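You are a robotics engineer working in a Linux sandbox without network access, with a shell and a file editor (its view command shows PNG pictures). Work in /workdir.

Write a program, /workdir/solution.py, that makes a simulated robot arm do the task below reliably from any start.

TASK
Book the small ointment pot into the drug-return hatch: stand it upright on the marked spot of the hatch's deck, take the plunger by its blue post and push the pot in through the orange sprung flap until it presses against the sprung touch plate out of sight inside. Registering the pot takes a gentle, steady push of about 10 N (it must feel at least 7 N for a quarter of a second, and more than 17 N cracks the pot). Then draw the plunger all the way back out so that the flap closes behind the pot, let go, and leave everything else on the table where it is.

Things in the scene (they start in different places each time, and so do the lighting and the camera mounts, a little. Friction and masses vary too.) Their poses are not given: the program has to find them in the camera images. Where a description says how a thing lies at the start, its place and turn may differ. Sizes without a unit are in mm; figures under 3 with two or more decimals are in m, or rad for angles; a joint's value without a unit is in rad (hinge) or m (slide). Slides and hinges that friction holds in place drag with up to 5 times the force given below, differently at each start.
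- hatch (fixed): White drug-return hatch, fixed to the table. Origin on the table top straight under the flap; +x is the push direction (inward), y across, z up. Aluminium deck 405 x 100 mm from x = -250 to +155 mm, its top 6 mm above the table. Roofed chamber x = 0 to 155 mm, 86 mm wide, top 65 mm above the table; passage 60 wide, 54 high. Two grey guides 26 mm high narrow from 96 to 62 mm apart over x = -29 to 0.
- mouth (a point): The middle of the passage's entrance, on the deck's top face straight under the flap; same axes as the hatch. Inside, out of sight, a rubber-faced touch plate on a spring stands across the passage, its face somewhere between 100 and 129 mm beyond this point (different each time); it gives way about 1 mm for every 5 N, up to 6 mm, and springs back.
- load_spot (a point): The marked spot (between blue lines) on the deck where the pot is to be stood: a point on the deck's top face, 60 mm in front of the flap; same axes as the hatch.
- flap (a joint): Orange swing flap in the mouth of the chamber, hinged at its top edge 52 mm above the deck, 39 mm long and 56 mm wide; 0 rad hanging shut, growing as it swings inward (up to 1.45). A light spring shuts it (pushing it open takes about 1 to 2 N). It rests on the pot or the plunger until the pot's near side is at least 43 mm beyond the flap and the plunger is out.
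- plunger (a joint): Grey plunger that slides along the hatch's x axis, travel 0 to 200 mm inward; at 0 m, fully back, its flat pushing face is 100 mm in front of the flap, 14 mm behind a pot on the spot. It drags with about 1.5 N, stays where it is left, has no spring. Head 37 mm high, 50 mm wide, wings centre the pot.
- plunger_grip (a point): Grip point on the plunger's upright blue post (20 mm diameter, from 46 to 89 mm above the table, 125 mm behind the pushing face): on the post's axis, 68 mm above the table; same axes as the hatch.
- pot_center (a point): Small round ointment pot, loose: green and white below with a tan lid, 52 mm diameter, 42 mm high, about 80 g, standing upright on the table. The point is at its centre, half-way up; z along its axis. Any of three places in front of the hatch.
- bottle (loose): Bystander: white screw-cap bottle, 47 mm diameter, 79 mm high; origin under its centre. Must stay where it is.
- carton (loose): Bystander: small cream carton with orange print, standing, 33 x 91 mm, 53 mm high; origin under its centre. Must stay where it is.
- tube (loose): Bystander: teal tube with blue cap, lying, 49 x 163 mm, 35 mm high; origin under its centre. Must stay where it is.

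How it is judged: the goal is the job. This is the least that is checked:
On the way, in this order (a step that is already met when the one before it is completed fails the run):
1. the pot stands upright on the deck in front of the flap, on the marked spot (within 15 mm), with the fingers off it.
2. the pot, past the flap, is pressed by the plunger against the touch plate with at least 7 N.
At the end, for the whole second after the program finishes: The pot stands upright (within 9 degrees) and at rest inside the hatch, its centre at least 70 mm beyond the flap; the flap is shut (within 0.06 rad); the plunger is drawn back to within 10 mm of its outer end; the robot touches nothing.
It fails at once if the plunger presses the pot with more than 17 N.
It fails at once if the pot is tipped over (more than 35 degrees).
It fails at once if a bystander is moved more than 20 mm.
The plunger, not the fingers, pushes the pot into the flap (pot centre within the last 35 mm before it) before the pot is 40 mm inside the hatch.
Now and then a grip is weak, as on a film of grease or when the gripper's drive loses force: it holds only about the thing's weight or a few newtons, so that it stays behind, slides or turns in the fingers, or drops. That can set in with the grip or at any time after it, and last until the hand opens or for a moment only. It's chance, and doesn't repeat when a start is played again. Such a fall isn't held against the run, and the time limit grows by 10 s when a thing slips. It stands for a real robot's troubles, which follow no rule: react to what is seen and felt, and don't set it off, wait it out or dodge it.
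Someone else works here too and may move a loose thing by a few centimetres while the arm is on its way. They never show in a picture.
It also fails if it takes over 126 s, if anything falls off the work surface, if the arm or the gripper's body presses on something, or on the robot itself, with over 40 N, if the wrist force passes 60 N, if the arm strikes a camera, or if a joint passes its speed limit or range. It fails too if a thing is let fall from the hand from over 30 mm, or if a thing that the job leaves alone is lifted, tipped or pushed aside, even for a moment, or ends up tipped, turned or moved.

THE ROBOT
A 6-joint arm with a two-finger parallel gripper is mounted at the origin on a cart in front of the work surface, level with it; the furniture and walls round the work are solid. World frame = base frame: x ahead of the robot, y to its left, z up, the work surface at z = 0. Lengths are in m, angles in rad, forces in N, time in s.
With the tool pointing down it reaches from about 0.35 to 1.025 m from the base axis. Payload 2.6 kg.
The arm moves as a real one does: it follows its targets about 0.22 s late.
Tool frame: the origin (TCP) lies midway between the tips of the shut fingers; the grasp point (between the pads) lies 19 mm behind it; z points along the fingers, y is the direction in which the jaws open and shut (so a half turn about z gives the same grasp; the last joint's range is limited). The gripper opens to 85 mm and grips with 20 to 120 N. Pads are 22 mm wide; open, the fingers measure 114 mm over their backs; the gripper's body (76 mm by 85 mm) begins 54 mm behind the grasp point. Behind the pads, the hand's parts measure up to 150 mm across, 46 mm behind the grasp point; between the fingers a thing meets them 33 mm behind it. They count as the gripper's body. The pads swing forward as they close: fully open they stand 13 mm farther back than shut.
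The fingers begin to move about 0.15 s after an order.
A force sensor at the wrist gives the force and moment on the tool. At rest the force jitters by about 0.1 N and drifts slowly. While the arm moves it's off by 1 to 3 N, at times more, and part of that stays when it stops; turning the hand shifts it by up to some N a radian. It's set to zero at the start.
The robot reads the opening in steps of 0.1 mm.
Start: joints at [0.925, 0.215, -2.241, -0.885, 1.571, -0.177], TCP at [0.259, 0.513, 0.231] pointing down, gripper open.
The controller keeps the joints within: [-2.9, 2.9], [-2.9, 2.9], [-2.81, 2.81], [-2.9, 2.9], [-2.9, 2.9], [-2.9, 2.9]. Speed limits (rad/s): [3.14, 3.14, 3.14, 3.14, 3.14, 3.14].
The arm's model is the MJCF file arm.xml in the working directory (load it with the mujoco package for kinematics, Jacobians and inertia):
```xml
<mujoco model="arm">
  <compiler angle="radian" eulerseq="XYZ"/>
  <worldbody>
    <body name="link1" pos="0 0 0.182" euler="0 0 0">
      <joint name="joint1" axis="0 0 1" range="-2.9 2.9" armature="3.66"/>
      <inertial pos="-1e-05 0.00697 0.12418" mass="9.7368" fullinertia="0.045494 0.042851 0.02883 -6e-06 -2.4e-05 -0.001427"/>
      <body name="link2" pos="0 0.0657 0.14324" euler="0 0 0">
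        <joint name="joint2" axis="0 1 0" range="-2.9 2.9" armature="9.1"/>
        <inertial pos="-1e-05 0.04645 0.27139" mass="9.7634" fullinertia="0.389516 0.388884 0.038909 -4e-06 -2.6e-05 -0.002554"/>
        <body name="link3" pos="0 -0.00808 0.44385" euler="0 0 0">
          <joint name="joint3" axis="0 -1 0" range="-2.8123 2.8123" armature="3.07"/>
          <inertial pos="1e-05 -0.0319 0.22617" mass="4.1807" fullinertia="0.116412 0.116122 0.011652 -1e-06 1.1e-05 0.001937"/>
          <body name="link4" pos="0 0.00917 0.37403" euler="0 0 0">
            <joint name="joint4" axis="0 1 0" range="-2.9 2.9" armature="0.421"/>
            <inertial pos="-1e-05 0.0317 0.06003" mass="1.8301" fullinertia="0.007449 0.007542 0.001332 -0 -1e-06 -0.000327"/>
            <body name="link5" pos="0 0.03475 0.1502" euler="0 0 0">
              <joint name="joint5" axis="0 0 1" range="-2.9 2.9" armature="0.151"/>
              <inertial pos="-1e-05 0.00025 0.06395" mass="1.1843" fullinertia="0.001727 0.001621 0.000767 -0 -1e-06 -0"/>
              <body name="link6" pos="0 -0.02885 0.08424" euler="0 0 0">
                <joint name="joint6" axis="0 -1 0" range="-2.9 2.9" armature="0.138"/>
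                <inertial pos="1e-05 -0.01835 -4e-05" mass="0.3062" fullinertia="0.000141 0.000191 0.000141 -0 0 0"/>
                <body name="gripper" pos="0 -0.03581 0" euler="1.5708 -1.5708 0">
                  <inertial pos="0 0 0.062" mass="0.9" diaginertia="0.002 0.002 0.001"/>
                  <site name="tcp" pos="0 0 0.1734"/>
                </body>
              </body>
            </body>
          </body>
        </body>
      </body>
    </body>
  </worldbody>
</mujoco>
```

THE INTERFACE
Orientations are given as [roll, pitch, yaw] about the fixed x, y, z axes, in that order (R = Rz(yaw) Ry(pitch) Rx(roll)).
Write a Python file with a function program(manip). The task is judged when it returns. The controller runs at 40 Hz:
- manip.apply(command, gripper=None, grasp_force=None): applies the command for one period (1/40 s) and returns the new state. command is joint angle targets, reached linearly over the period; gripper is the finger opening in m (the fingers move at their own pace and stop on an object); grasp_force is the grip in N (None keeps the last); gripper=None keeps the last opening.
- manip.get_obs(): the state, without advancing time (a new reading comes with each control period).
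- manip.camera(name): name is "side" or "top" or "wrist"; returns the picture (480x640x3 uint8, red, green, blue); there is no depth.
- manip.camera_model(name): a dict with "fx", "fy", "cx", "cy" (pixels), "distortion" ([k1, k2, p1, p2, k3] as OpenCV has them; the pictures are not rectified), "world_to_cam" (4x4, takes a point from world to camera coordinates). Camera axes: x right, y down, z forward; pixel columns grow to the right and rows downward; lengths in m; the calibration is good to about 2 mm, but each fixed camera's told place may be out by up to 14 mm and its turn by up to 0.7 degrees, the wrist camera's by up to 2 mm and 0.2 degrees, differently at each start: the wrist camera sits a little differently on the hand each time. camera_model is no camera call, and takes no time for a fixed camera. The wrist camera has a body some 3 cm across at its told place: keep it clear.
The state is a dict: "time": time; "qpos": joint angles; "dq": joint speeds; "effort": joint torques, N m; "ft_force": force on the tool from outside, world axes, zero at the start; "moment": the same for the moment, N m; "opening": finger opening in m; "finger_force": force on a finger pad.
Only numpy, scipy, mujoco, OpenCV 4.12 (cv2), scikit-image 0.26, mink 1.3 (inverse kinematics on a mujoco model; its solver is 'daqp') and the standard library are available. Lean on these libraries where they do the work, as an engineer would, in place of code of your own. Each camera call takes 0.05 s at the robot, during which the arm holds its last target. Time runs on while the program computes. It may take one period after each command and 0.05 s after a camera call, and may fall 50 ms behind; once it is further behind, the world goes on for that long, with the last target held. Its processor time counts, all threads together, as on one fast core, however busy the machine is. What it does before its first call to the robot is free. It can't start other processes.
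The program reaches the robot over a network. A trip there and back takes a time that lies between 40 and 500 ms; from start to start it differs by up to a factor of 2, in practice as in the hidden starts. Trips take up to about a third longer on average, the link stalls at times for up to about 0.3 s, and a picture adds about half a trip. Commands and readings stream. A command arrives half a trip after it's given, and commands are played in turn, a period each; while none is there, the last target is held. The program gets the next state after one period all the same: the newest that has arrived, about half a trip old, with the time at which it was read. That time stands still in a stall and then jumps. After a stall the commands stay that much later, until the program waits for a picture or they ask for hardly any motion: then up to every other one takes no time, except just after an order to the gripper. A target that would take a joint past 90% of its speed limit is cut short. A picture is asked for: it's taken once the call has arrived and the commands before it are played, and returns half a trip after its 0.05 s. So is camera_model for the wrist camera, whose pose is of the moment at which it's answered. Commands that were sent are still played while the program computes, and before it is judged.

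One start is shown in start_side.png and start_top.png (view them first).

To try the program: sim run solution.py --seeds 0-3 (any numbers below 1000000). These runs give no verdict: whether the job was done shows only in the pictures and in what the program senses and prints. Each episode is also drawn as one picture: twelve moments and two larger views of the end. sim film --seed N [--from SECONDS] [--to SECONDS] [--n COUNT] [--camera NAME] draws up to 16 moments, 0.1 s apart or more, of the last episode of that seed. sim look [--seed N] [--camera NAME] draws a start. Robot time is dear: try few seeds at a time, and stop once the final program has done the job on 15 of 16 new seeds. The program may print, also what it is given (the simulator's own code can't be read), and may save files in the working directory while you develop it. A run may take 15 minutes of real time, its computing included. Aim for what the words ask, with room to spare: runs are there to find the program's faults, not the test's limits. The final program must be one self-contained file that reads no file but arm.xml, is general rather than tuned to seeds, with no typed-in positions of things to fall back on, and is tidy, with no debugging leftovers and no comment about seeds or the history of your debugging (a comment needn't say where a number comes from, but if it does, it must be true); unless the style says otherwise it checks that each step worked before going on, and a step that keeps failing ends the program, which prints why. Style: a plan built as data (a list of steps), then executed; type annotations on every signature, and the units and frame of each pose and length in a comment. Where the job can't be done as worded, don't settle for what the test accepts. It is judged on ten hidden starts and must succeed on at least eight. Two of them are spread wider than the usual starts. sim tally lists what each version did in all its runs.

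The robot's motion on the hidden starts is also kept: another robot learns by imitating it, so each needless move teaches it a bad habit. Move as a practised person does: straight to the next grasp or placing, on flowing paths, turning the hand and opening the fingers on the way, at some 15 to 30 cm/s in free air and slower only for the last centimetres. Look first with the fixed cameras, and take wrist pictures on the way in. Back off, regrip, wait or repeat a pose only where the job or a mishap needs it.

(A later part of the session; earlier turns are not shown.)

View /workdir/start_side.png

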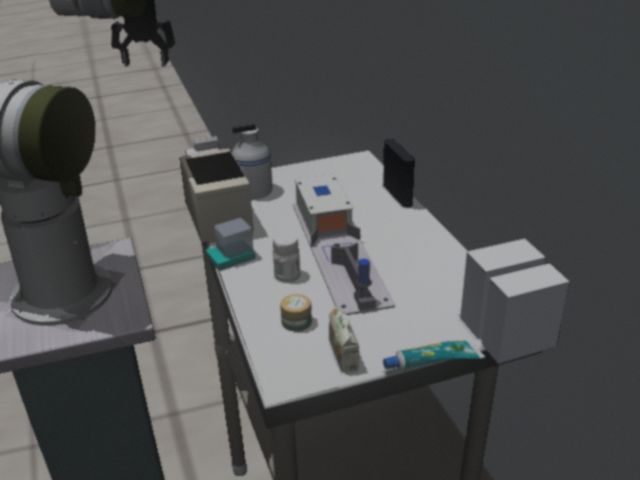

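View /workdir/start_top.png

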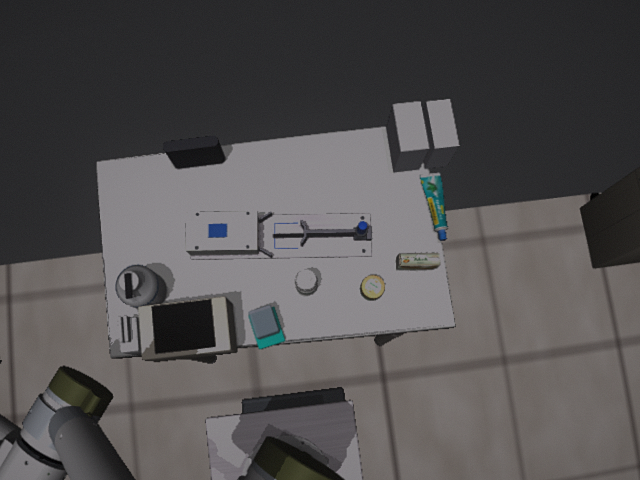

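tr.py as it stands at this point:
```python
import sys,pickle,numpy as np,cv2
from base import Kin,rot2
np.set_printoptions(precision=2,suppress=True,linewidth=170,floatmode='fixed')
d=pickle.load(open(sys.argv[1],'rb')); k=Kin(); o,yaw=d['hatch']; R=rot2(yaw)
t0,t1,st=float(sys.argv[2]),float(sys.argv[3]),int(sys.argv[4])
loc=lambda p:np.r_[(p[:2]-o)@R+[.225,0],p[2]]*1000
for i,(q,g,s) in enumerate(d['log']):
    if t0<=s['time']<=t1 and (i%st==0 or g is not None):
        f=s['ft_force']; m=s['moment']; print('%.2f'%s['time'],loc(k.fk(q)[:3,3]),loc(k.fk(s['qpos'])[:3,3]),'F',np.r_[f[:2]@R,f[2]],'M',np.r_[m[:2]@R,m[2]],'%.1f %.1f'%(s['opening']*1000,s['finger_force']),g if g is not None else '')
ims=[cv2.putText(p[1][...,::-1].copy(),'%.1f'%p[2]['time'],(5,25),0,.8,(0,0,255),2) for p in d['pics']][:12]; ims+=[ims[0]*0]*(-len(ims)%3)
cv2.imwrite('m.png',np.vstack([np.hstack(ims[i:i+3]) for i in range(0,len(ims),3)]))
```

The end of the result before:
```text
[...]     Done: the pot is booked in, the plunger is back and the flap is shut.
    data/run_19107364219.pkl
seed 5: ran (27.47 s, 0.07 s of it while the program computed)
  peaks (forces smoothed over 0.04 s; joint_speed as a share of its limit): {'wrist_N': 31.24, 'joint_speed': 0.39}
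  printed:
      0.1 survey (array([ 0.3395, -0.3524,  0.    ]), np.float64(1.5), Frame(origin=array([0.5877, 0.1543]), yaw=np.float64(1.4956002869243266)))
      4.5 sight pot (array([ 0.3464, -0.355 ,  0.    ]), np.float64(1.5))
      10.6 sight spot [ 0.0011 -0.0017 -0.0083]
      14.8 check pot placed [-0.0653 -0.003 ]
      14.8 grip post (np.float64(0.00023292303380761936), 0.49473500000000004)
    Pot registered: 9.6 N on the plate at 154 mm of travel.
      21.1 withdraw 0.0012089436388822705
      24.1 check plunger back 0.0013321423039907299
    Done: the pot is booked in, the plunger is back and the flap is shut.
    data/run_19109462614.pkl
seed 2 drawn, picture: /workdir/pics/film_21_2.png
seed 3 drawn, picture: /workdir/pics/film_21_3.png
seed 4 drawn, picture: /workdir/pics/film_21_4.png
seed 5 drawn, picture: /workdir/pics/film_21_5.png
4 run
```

```bash
cd /workdir; python tr.py data/run_19117693918.pkl 16 19.2 4; echo;  python tr.py data/run_19117693918.pkl 21.8 35.5 10; echo; python tr.py data/run_19107364219.pkl 14 25.5 7
```

View /workdir/pics/film_21_2.png

```text
16.01 [ 0.00  0.48 72.70] [  0.98  -0.27 134.99] F [-0.27  0.66  0.30] M [-0.00  0.01 -0.01] 62.0 0.0 
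16.12 [ 0.00  0.48 61.67] [  0.96  -0.26 134.98] F [-0.14  0.57  0.07] M [-0.01  0.01 -0.01] 46.3 0.0 
16.23 [ 0.00  0.48 56.10] [  0.59  -1.34 134.69] F [-0.75  0.58  0.96] M [-0.00 -0.01  0.00] 34.3 0.0 
16.25 [ 0.00  0.48 54.20] [  0.35  -1.90 134.03] F [-0.47  0.38  0.94] M [-0.00 -0.01 -0.01] 34.1 0.0 
16.34 [-0.00  0.48 54.00] [ -0.55  -3.45 127.19] F [-1.00  0.18  1.59] M [-0.01 -0.00 -0.01] 34.0 0.0 
16.43 [-0.00  0.48 54.00] [ -0.99  -3.20 114.33] F [-0.45  0.72  0.29] M [ 0.01  0.00 -0.01] 34.0 0.0 0.0193
16.52 [-0.00  0.48 54.00] [-1.09 -2.76 99.73] F [-1.28  0.26  0.09] M [ 0.01  0.00 -0.01] 34.0 0.0 
16.62 [-0.00  0.48 54.00] [-1.18 -2.41 85.22] F [-0.43  0.87 -0.78] M [-0.00  0.00 -0.01] 34.0 0.0 
16.69 [ 0.00  0.48 54.00] [-1.07 -1.86 74.69] F [-0.83  0.88 -0.67] M [-0.00  0.01 -0.01] 34.0 0.0 
16.79 [-0.00  0.48 54.00] [-0.83 -1.17 64.42] F [-0.89  0.50 -0.73] M [ 0.01  0.00 -0.01] 34.0 0.0 
16.79 [-0.00  0.48 54.00] [-0.83 -1.17 64.42] F [-0.89  0.50 -0.73] M [ 0.01  0.00 -0.01] 34.0 0.0 
17.02 [ 0.00  0.48 54.00] [-0.47 -0.37 55.95] F [-0.48  0.33 -0.63] M [-0.00 -0.01 -0.01] 31.6 0.0 
17.08 [ 0.01  0.49 54.01] [ 0.45 -0.51 55.48] F [10.17  4.61  6.61] M [ 0.90 -1.87  0.06] 23.2 4.6 
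17.18 [ 0.45 -0.51 55.48] [ 2.09 -0.55 55.49] F [12.05  6.38 11.31] M [ 1.01 -2.44  0.06] 19.6 16.2 
17.24 [ 0.45 -0.51 55.48] [ 2.12 -0.58 55.58] F [7.55 7.03 9.43] M [ 1.28 -1.42  0.05] 19.7 15.5 
17.39 [ 0.45 -0.51 55.48] [ 2.10 -0.60 55.50] F [10.83  7.89 11.70] M [ 1.42 -2.10  0.07] 19.7 16.1 
17.46 [ 0.45 -0.51 55.48] [ 2.10 -0.60 55.53] F [ 9.61  7.85 10.92] M [ 1.45 -1.87  0.05] 19.7 15.8 
17.62 [ 0.45 -0.51 55.48] [ 2.09 -0.60 55.49] F [11.08  7.90 12.14] M [ 1.46 -2.18  0.07] 19.7 16.2 
17.73 [ 0.45 -0.51 55.48] [ 2.10 -0.60 55.50] F [10.82  8.12 11.91] M [ 1.46 -2.11  0.06] 19.7 16.1 
17.81 [ 0.45 -0.51 55.48] [ 2.10 -0.60 55.51] F [10.48  7.97 11.72] M [ 1.45 -2.03  0.07] 19.7 16.0 
17.84 [ 0.45 -0.51 55.48] [ 2.10 -0.60 55.50] F [10.96  8.04 11.98] M [ 1.46 -2.10  0.06] 19.7 16.1 
18.02 [ 0.45 -0.51 55.48] [ 2.10 -0.60 55.50] F [10.42  8.08 11.82] M [ 1.45 -2.06  0.07] 19.7 16.0 
18.12 [ 0.45 -0.51 55.48] [ 2.10 -0.61 55.51] F [10.53  7.82 11.77] M [ 1.45 -2.06  0.07] 19.7 16.0 
18.17 [ 2.10 -0.61 55.51] [ 2.10 -0.60 55.50] F [10.67  7.95 11.85] M [ 1.46 -2.07  0.06] 19.7 16.0 0.034
18.31 [ 2.10 -0.61 55.51] [ 2.10 -0.60 55.50] F [10.80  7.88 12.01] M [ 1.45 -2.06  0.06] 19.7 16.0 
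18.42 [ 2.10 -0.61 55.51] [ 2.10 -0.60 55.50] F [10.29  8.06 11.81] M [ 1.45 -2.07  0.06] 19.7 16.0 
18.48 [ 2.10 -0.61 55.51] [ 2.10 -0.61 55.51] F [10.69  7.95 11.87] M [ 1.46 -2.07  0.07] 19.7 16.0 
18.59 [ 2.10 -0.61 55.51] [ 2.10 -0.60 55.50] F [10.67  7.93 11.96] M [ 1.45 -2.07  0.06] 19.7 16.0 
18.73 [ 2.10 -0.61 55.51] [ 2.10 -0.60 55.50] F [10.80  7.93 12.03] M [ 1.46 -2.07  0.05] 19.7 16.0 
18.77 [ 2.10 -0.61 55.51] [ 2.10 -0.60 55.50] F [10.79  8.10 11.90] M [ 1.45 -2.07  0.06] 19.7 16.0 
18.91 [ 2.10 -0.61 55.53] [-0.81  0.25 54.94] F [-2.00  1.37 -0.78] M [ 0.07  0.11 -0.01] 31.6 0.0 
18.97 [ 2.10 -0.61 57.31] [ 0.43 -0.38 55.24] F [ 0.86 -0.15 -0.06] M [-0.06 -0.06 -0.01] 34.0 0.0 
18.97 [ 2.10 -0.61 65.81] [ 0.43 -0.38 55.24] F [ 0.86 -0.15 -0.06] M [-0.06 -0.06 -0.01] 34.0 0.0 
19.18 [ 2.10 -0.61 81.03] [ 1.15  0.25 54.61] F [-0.24  0.41 -0.01] M [-0.02 -0.00 -0.01] 34.0 0.0 

22.03 [ 2.21  0.77 54.00] [ 1.80 -1.22 61.68] F [-0.79  0.29  0.02] M [-0.01  0.01 -0.02] 34.0 0.0 
22.35 [ 2.21  0.77 54.00] [ 2.18 -0.02 55.24] F [-1.52  2.20  2.45] M [ 0.31 -0.01  0.01] 19.7 11.4 
22.54 [11.85  0.77 54.03] [ 2.16 -0.04 55.18] F [-1.14  2.71  5.63] M [ 0.44 -0.04  0.02] 19.6 15.3 
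22.82 [41.21  0.78 54.10] [ 2.15 -0.06 55.15] F [-0.58  3.11  6.83] M [ 0.58 -0.09  0.01] 19.6 15.4 
23.09 [71.21  0.79 54.17] [ 2.19  0.03 55.24] F [-4.35 -1.09  3.45] M [-0.26  0.57  0.01] 19.6 15.2 
23.29 [101.21   0.79  54.23] [16.40  0.05 55.11] F [-6.66  3.48 11.85] M [0.49 0.78 0.08] 19.6 16.3 
23.55 [130.92   0.87  54.48] [45.28 -0.00 54.79] F [-5.45 12.03 25.67] M [2.24 0.58 0.04] 19.7 18.2 
23.84 [142.99   1.05  54.91] [78.36  0.05 54.56] F [-7.36 17.59 34.30] M [ 3.26  0.89 -0.04] 19.7 19.9 
24.08 [145.48   1.29  55.40] [107.78   0.21  54.54] F [-6.14 19.73 35.11] M [ 3.63  0.77 -0.06] 19.7 19.8 
24.32 [146.50   1.54  55.89] [131.39   0.40  54.59] F [-5.48 18.14 31.61] M [ 3.32  0.69 -0.09] 19.7 19.1 
24.55 [147.50   1.75  56.30] [138.31   0.52  54.70] F [-5.46 14.45 26.71] M [ 2.69  0.74 -0.07] 19.7 18.4 
24.84 [150.25   1.90  56.62] [141.40   0.66  54.84] F [-5.31  9.49 18.78] M [ 1.62  0.77 -0.07] 19.6 17.4 
25.06 [151.00   1.97  56.82] [142.20   0.76  54.96] F [-5.53  4.60 12.14] M [ 0.74  0.81 -0.07] 19.6 16.6 
25.32 [152.55   1.98  56.94] [144.21   0.86  55.06] F [-5.09  0.78  6.13] M [ 0.01  0.80 -0.08] 19.6 15.9 
25.57 [155.29   1.98  56.99] [146.16   0.99  55.15] F [-5.54 -3.77  2.18] M [-0.87  0.86 -0.07] 19.6 15.4 
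25.82 [155.55   1.89  56.98] [147.77   1.12  55.27] F [-5.12 -9.07 -4.79] M [-1.92  0.88 -0.10] 19.6 14.8 
26.09 [157.53   1.77  56.93] [150.15   1.19  55.30] F [ -5.46 -11.02  -5.71] M [-2.23  0.86 -0.08] 19.6 14.8 
26.30 [159.95   1.62  56.88] [151.69   1.23  55.31] F [ -5.23 -11.47  -6.05] M [-2.37  0.82 -0.07] 19.6 14.8 
26.57 [159.94   1.47  56.81] [152.69   1.25  55.32] F [ -6.03 -12.30  -6.61] M [-2.51  0.83 -0.06] 19.6 14.8 
26.84 [162.23   1.30  56.75] [154.49   1.29  55.33] F [ -5.64 -13.64  -6.65] M [-2.76  0.84 -0.07] 19.6 14.7 
27.10 [164.67   1.11  56.68] [156.09   1.33  55.34] F [ -4.94 -14.71  -7.18] M [-2.95  0.82 -0.05] 19.6 14.7 
27.31 [164.39   0.91  56.60] [156.75   1.35  55.34] F [ -5.15 -15.04  -6.95] M [-3.04  0.83 -0.04] 19.6 14.7 
27.56 [166.89   0.69  56.52] [159.01   1.41  55.36] F [ -5.63 -16.70  -7.84] M [-3.36  0.80 -0.02] 19.6 14.7 
27.83 [169.27   0.45  56.44] [160.85   1.42  55.36] F [ -4.94 -16.89  -7.50] M [-3.36  0.79 -0.03] 19.6 14.8 
28.04 [169.09   0.23  56.36] [161.82   1.40  55.35] F [ -5.14 -15.72  -7.09] M [-3.09  0.80 -0.02] 19.6 14.9 
28.34 [171.73   0.03  56.30] [164.58   1.38  55.33] F [ -5.20 -13.55  -5.73] M [-2.71  0.78 -0.03] 19.6 14.9 
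28.58 [173.50  -0.13  56.26] [165.52   1.35  55.32] F [ -5.26 -12.09  -4.86] M [-2.39  0.79 -0.02] 19.6 15.1 
28.82 [173.73  -0.28  56.22] [166.44   1.34  55.30] F [ -5.16 -10.90  -3.94] M [-2.15  0.80 -0.01] 19.6 15.2 
29.08 [176.43  -0.41  56.20] [168.38   1.32  55.30] F [-7.21 -8.98 -3.33] M [-1.84  1.06 -0.02] 19.6 15.4 
29.31 [176.45  -0.51  56.19] [168.82   1.30  55.29] F [-8.67 -7.40 -2.52] M [-1.56  1.34 -0.01] 19.6 15.6 
29.58 [176.29  -0.58  56.19] [169.63   1.27  55.30] F [-11.89  -5.34  -1.39] M [-1.23  1.91  0.01] 19.6 16.2 
29.83 [177.01  -0.63  56.19] [170.10   1.26  55.29] F [-14.09  -4.16  -0.64] M [-0.99  2.23  0.01] 19.6 16.7 
30.09 [177.22  -0.67  56.19] [170.10   1.24  55.28] F [-14.08  -3.40  -0.25] M [-0.89  2.24  0.01] 19.6 16.7 
30.34 [177.09  -0.69  56.19] [170.36   1.23  55.28] F [-15.12  -2.98   0.39] M [-0.75  2.43  0.02] 19.6 17.1 
30.57 [177.37  -0.71  56.19] [170.47   1.23  55.28] F [-15.66  -2.72   0.49] M [-0.68  2.50  0.02] 19.6 17.2 
30.63 [167.73  -0.72  56.19] [170.47   1.23  55.28] F [-15.63  -2.18   0.27] M [-0.67  2.50  0.02] 19.6 17.2 
31.04 [138.37  -0.74  56.19] [170.47   1.22  55.28] F [-15.62  -2.29   0.32] M [-0.67  2.50  0.02] 19.6 17.2 
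31.34 [108.37  -0.75  56.19] [170.47   1.22  55.28] F [-15.66  -2.55   0.42] M [-0.67  2.50  0.02] 19.6 17.2 
31.52 [78.38 -0.77 56.19] [170.45   1.22  55.25] F [-12.02  -2.46   0.23] M [-0.61  1.92  0.03] 19.6 16.5 
31.82 [48.38 -0.70 56.27] [150.04   0.70  54.85] F [ 3.83 14.83 15.20] M [ 2.78 -0.70 -0.03] 19.6 16.9 
32.09 [18.39 -0.50 56.49] [117.39   0.48  54.78] F [ 2.75 15.27 17.45] M [ 2.72 -0.64  0.04] 19.6 17.2 
32.33 [-1.44 -0.39 56.67] [89.71  0.55 54.95] F [4.34 2.39 8.57] M [ 0.32 -0.59  0.01] 19.6 16.4 
32.58 [-3.37 -0.42 56.69] [59.20  0.54 55.18] F [ 3.35 -6.94 -4.06] M [-1.48 -0.50 -0.01] 19.6 15.4 
32.84 [-6.12 -0.54 56.60] [29.08  0.51 55.41] F [  4.67 -13.23 -15.25] M [-2.83 -0.38 -0.03] 19.6 15.0 
33.09 [-8.87 -0.76 56.36] [ 7.59  0.46 55.53] F [  3.30 -17.37 -20.60] M [-3.54 -0.28 -0.01] 19.6 15.0 
33.33 [-11.35  -0.98  56.11] [ 2.36  0.43 55.54] F [  3.71 -17.98 -20.17] M [-3.54 -0.31 -0.02] 19.6 15.1 
33.58 [-11.35  -0.98  56.11] [ 2.27  0.28 55.33] F [ 12.91 -11.75 -12.49] M [-2.37 -1.85 -0.10] 19.6 18.8 
33.79 [-11.35  -0.98  56.11] [ 2.20  0.15 55.15] F [19.03 -6.54 -5.52] M [-1.30 -2.96 -0.11] 19.6 21.8 
34.04 [ 2.13  0.01 54.98] [ 2.12 -0.00 54.95] F [25.18 -1.00  1.24] M [-0.14 -4.10 -0.10] 19.6 25.1 0.034
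34.08 [ 2.13  0.01 54.98] [ 2.12 -0.01 54.94] F [25.60 -0.49  1.79] M [-0.06 -4.16 -0.09] 19.6 25.3 
34.34 [ 2.13  0.01 54.98] [ 2.11 -0.03 54.92] F [26.04  0.24  2.42] M [ 0.08 -4.26 -0.10] 19.6 25.6 
34.58 [ 2.13  0.01 54.98] [ 2.13 -0.06 54.95] F [20.00  1.95  3.43] M [ 0.38 -3.21 -0.09] 19.6 23.3 
34.83 [ 2.13  0.01 59.99] [ 0.31 -0.01 55.55] F [-0.52  0.43 -0.03] M [-0.01 -0.00 -0.02] 34.0 0.0 
35.10 [ 2.13  0.01 97.13] [ 1.54  0.12 55.00] F [-0.62  0.59  0.02] M [-0.01  0.01 -0.01] 34.0 0.0 
35.33 [  2.13   0.01 114.97] [ 2.08  0.13 54.93] F [-0.52  0.35 -0.16] M [-0.01  0.01 -0.01] 34.0 0.0 

14.04 [ 0.00  0.05 54.00] [-0.41  0.08 81.44] F [ 2.60 -0.22 -0.04] M [ 0.00 -0.03 -0.01] 34.0 0.0 0.0193
14.22 [ 0.00  0.05 54.00] [-0.26  0.44 61.76] F [ 1.67 -0.16 -0.39] M [ 0.00 -0.05 -0.02] 34.0 0.0 
14.39 [-0.00  0.05 54.00] [-0.37  0.03 56.05] F [ 1.67  0.25 -0.17] M [ 0.01 -0.04 -0.02] 34.0 0.0 
14.54 [ 0.08  0.06 54.02] [ 1.47 -0.44 55.23] F [6.68 5.89 6.78] M [ 1.07 -1.02  0.01] 19.7 13.4 
14.72 [ 7.27  0.12 54.10] [ 1.40 -0.52 55.08] F [12.83  8.71 11.77] M [ 1.69 -2.25  0.03] 19.6 16.2 
14.92 [27.00  0.19 54.19] [ 1.41 -0.53 55.10] F [11.35  8.59 11.50] M [ 1.72 -1.95  0.04] 19.6 16.0 
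15.08 [48.00  0.26 54.28] [ 1.45 -0.55 55.20] F [3.60 9.78 8.05] M [ 1.90 -0.66  0.08] 19.6 15.3 
15.27 [69.00  0.36 54.32] [ 9.98 -0.64 55.14] F [-4.69 15.17  8.98] M [ 2.85  0.79 -0.04] 19.7 16.2 
15.43 [90.00  0.51 54.43] [26.17 -0.57 54.95] F [-4.40 19.66 16.91] M [ 3.73  0.83 -0.10] 19.7 17.4 
15.62 [111.00   0.72  54.63] [46.00 -0.55 54.70] F [-5.00 22.40 21.17] M [ 4.23  0.93 -0.10] 19.7 18.2 
15.77 [131.61   0.94  54.84] [62.30 -0.61 54.47] F [-8.81 24.10 23.77] M [ 4.54  1.51 -0.12] 19.7 19.9 
15.97 [142.48   1.16  55.07] [87.27 -0.66 54.11] F [-5.67 23.24 23.69] M [ 4.38  1.08 -0.09] 19.7 19.2 
16.15 [143.83   1.39  55.32] [109.72  -0.42  54.07] F [-5.67 25.24 26.88] M [ 4.77  1.04 -0.10] 19.7 19.2 
16.31 [145.75   1.61  55.54] [126.33  -0.29  54.02] F [-4.94 20.23 20.92] M [ 3.89  0.94 -0.08] 19.7 18.3 
16.50 [146.78   1.79  55.73] [134.97  -0.12  54.09] F [-4.47 17.17 17.60] M [ 3.31  0.95 -0.08] 19.7 17.9 
16.68 [147.78   1.94  55.88] [137.85  -0.03  54.17] F [-5.31 14.71 13.30] M [ 2.83  0.99 -0.06] 19.7 17.3 
16.84 [149.70   2.06  55.98] [139.61   0.03  54.23] F [-5.05 13.19  9.91] M [ 2.47  0.99 -0.07] 19.7 16.9 
17.02 [151.00   2.17  56.05] [140.83   0.08  54.28] F [-4.99 11.50  7.31] M [ 2.19  1.01 -0.07] 19.7 16.6 
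17.20 [152.28   2.26  56.10] [142.36   0.13  54.31] F [-4.77 10.26  5.42] M [ 1.92  0.98 -0.07] 19.7 16.3 
17.37 [153.93   2.34  56.13] [143.96   0.17  54.34] F [-4.35  8.83  3.77] M [ 1.68  0.97 -0.07] 19.7 16.1 
17.55 [155.69   2.40  56.14] [145.40   0.21  54.36] F [-4.35  7.36  2.33] M [ 1.46  0.98 -0.06] 19.7 15.9 
17.73 [156.86   2.46  56.14] [146.81   0.25  54.38] F [-4.38  6.65  1.39] M [ 1.27  1.00 -0.06] 19.7 15.8 
17.89 [158.18   2.50  56.14] [148.44   0.29  54.40] F [-4.22  5.71  0.82] M [ 1.08  0.99 -0.07] 19.7 15.7 
18.07 [160.03   2.53  56.14] [149.80   0.33  54.41] F [-4.62  4.70  0.24] M [ 0.90  1.01 -0.06] 19.7 15.6 
18.23 [160.87   2.56  56.14] [151.01   0.36  54.42] F [-4.57  3.59 -0.58] M [ 0.74  1.01 -0.06] 19.7 15.6 
18.41 [162.02   2.57  56.14] [152.65   0.40  54.44] F [-4.91  2.65 -1.14] M [ 0.50  1.01 -0.06] 19.6 15.4 
18.59 [163.94   2.57  56.14] [154.11   0.45  54.45] F [-4.68  1.80 -2.51] M [ 0.30  1.01 -0.07] 19.6 15.3 
18.76 [165.53   2.57  56.13] [155.07   0.47  54.46] F [-4.39  1.04 -2.61] M [ 0.17  1.01 -0.07] 19.6 15.3 
18.95 [166.25   2.57  56.12] [156.59   0.52  54.48] F [-4.80 -0.51 -3.68] M [-0.08  1.03 -0.06] 19.6 15.2 
19.12 [168.17   2.57  56.10] [158.24   0.56  54.50] F [-4.69 -1.36 -5.35] M [-0.35  1.02 -0.06] 19.6 15.2 
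19.29 [169.99   2.56  56.06] [159.50   0.60  54.52] F [-4.55 -3.28 -6.02] M [-0.57  1.01 -0.07] 19.6 15.1 
19.47 [170.51   2.55  56.02] [160.90   0.65  54.53] F [-4.48 -4.16 -6.62] M [-0.82  1.03 -0.07] 19.6 15.1 
19.64 [172.42   2.52  55.96] [162.69   0.71  54.57] F [-4.12 -5.90 -8.15] M [-1.12  0.99 -0.06] 19.6 15.0 
19.82 [174.34   2.47  55.90] [163.99   0.75  54.58] F [-4.36 -6.60 -8.49] M [-1.34  1.01 -0.06] 19.6 15.0 
19.98 [175.20   2.41  55.82] [165.06   0.78  54.60] F [-4.22 -7.78 -9.11] M [-1.50  0.99 -0.05] 19.6 14.9 
20.13 [176.25   2.34  55.74] [166.63   0.84  54.64] F [ -4.16  -9.34 -10.61] M [-1.78  0.97 -0.03] 19.6 14.9 
20.35 [178.17   2.26  55.65] [167.97   0.85  54.64] F [-6.44 -8.60 -9.93] M [-1.65  1.28 -0.02] 19.6 15.2 
20.52 [178.53   2.20  55.57] [168.40   0.83  54.64] F [-8.11 -7.94 -9.68] M [-1.45  1.58  0.00] 19.6 15.5 
20.69 [178.37   2.14  55.49] [169.06   0.82  54.65] F [-10.79  -6.68  -9.05] M [-1.23  2.03  0.03] 19.6 16.0 
20.87 [179.25   2.10  55.42] [169.50   0.81  54.66] F [-12.82  -5.81  -8.46] M [-1.04  2.33  0.04] 19.6 16.5 
21.04 [179.45   2.06  55.35] [169.52   0.79  54.65] F [-12.70  -4.64  -8.09] M [-0.93  2.34  0.05] 19.6 16.6 
21.21 [179.09   2.04  55.29] [169.70   0.78  54.66] F [-13.79  -4.27  -8.33] M [-0.83  2.48  0.05] 19.6 16.8 
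21.39 [179.48   2.02  55.22] [169.97   0.77  54.66] F [-14.47  -3.63  -8.16] M [-0.72  2.67  0.06] 19.6 17.2 
21.57 [179.74   2.00  55.16] [169.98   0.77  54.66] F [-14.47  -3.52  -8.22] M [-0.68  2.64  0.07] 19.6 17.1 
21.74 [174.53   1.98  55.09] [169.98   0.77  54.66] F [-14.38  -3.49  -8.11] M [-0.68  2.65  0.06] 19.6 17.1 
21.90 [155.76   1.96  55.03] [169.98   0.77  54.66] F [-14.59  -3.80  -8.23] M [-0.68  2.66  0.06] 19.6 17.2 
22.07 [134.76   1.94  54.96] [170.05   0.77  54.67] F [-14.84  -3.81  -8.49] M [-0.72  2.68  0.06] 19.6 17.2 
22.26 [113.76   1.93  54.90] [167.78   0.61  54.42] F [ 7.95  1.76 -3.79] M [ 0.46 -0.78 -0.12] 19.6 15.5 
22.42 [92.77  1.96 54.90] [152.95   0.35  54.25] F [7.93 5.56 3.16] M [ 1.12 -0.91 -0.12] 19.6 16.3 
22.61 [71.77  2.00 54.93] [130.60   0.05  54.17] F [7.54 5.35 6.38] M [ 1.14 -0.91 -0.08] 19.6 16.7 
22.80 [50.77  2.03 54.98] [107.35  -0.19  54.21] F [6.83 3.97 5.29] M [ 0.65 -0.80 -0.09] 19.6 16.4 
22.94 [29.77  2.03 54.99] [90.61 -0.25 54.31] F [ 7.07 -4.58 -1.04] M [-0.77 -0.87 -0.10] 19.6 16.0 
23.11 [ 9.19  1.93 54.94] [71.46 -0.22 54.53] F [  7.90 -16.34 -10.91] M [-3.12 -0.81 -0.09] 19.6 15.6 
23.31 [-1.51  1.77 54.80] [47.92 -0.30 54.87] F [  8.04 -17.40 -18.01] M [-3.30 -0.87 -0.08] 19.6 15.1 
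23.48 [-2.55  1.60 54.63] [27.15 -0.24 55.19] F [  7.55 -16.40 -18.61] M [-3.13 -0.87 -0.07] 19.6 14.9 
23.66 [-4.47  1.46 54.45] [10.02 -0.14 55.57] F [  6.57 -14.76 -19.57] M [-2.88 -0.81 -0.07] 19.6 14.7 
23.85 [-6.13  1.34 54.30] [ 2.40 -0.22 55.58] F [  7.26 -13.70 -16.58] M [-2.53 -0.84 -0.08] 19.6 14.8 
24.02 [-6.12  1.34 54.30] [ 1.53 -0.35 55.42] F [ 14.07  -8.70 -10.40] M [-1.61 -1.95 -0.11] 19.6 16.7 
24.20 [-6.13  1.34 54.30] [ 1.48 -0.45 55.29] F [18.59 -4.51 -5.53] M [-0.80 -2.79 -0.13] 19.6 18.9 
24.38 [ 1.47 -0.48 55.25] [ 1.47 -0.48 55.25] F [20.02 -3.25 -3.70] M [-0.55 -3.05 -0.15] 19.6 19.6 
24.40 [ 1.47 -0.48 55.25] [ 1.46 -0.49 55.25] F [20.23 -3.32 -3.57] M [-0.53 -3.06 -0.15] 19.6 19.6 0.034
24.53 [ 1.47 -0.48 55.25] [ 1.46 -0.49 55.24] F [20.11 -2.95 -3.37] M [-0.50 -3.09 -0.14] 19.6 19.7 
24.73 [ 1.47 -0.48 55.25] [ 1.46 -0.50 55.22] F [19.42 -2.22 -2.18] M [-0.37 -2.97 -0.13] 19.6 19.5 
24.90 [ 1.47 -0.48 56.16] [-1.93 -1.15 56.24] F [ 1.93 -0.25 -0.03] M [-0.02 -0.06 -0.01] 34.0 0.0 
25.06 [ 1.47 -0.48 72.63] [-0.64 -0.40 55.36] F [1.32 0.12 0.18] M [ 0.01 -0.04 -0.02] 34.0 0.0 
25.22 [  1.47  -0.48 101.12] [ 0.67 -0.23 54.93] F [ 1.53 -0.01  0.26] M [-0.01 -0.03 -0.01] 34.0 0.0 
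25.42 [  1.47  -0.48 114.59] [ 1.50  0.37 60.55] F [ 1.98  0.03 -1.21] M [-0.01 -0.05 -0.02] 34.0 0.0
```

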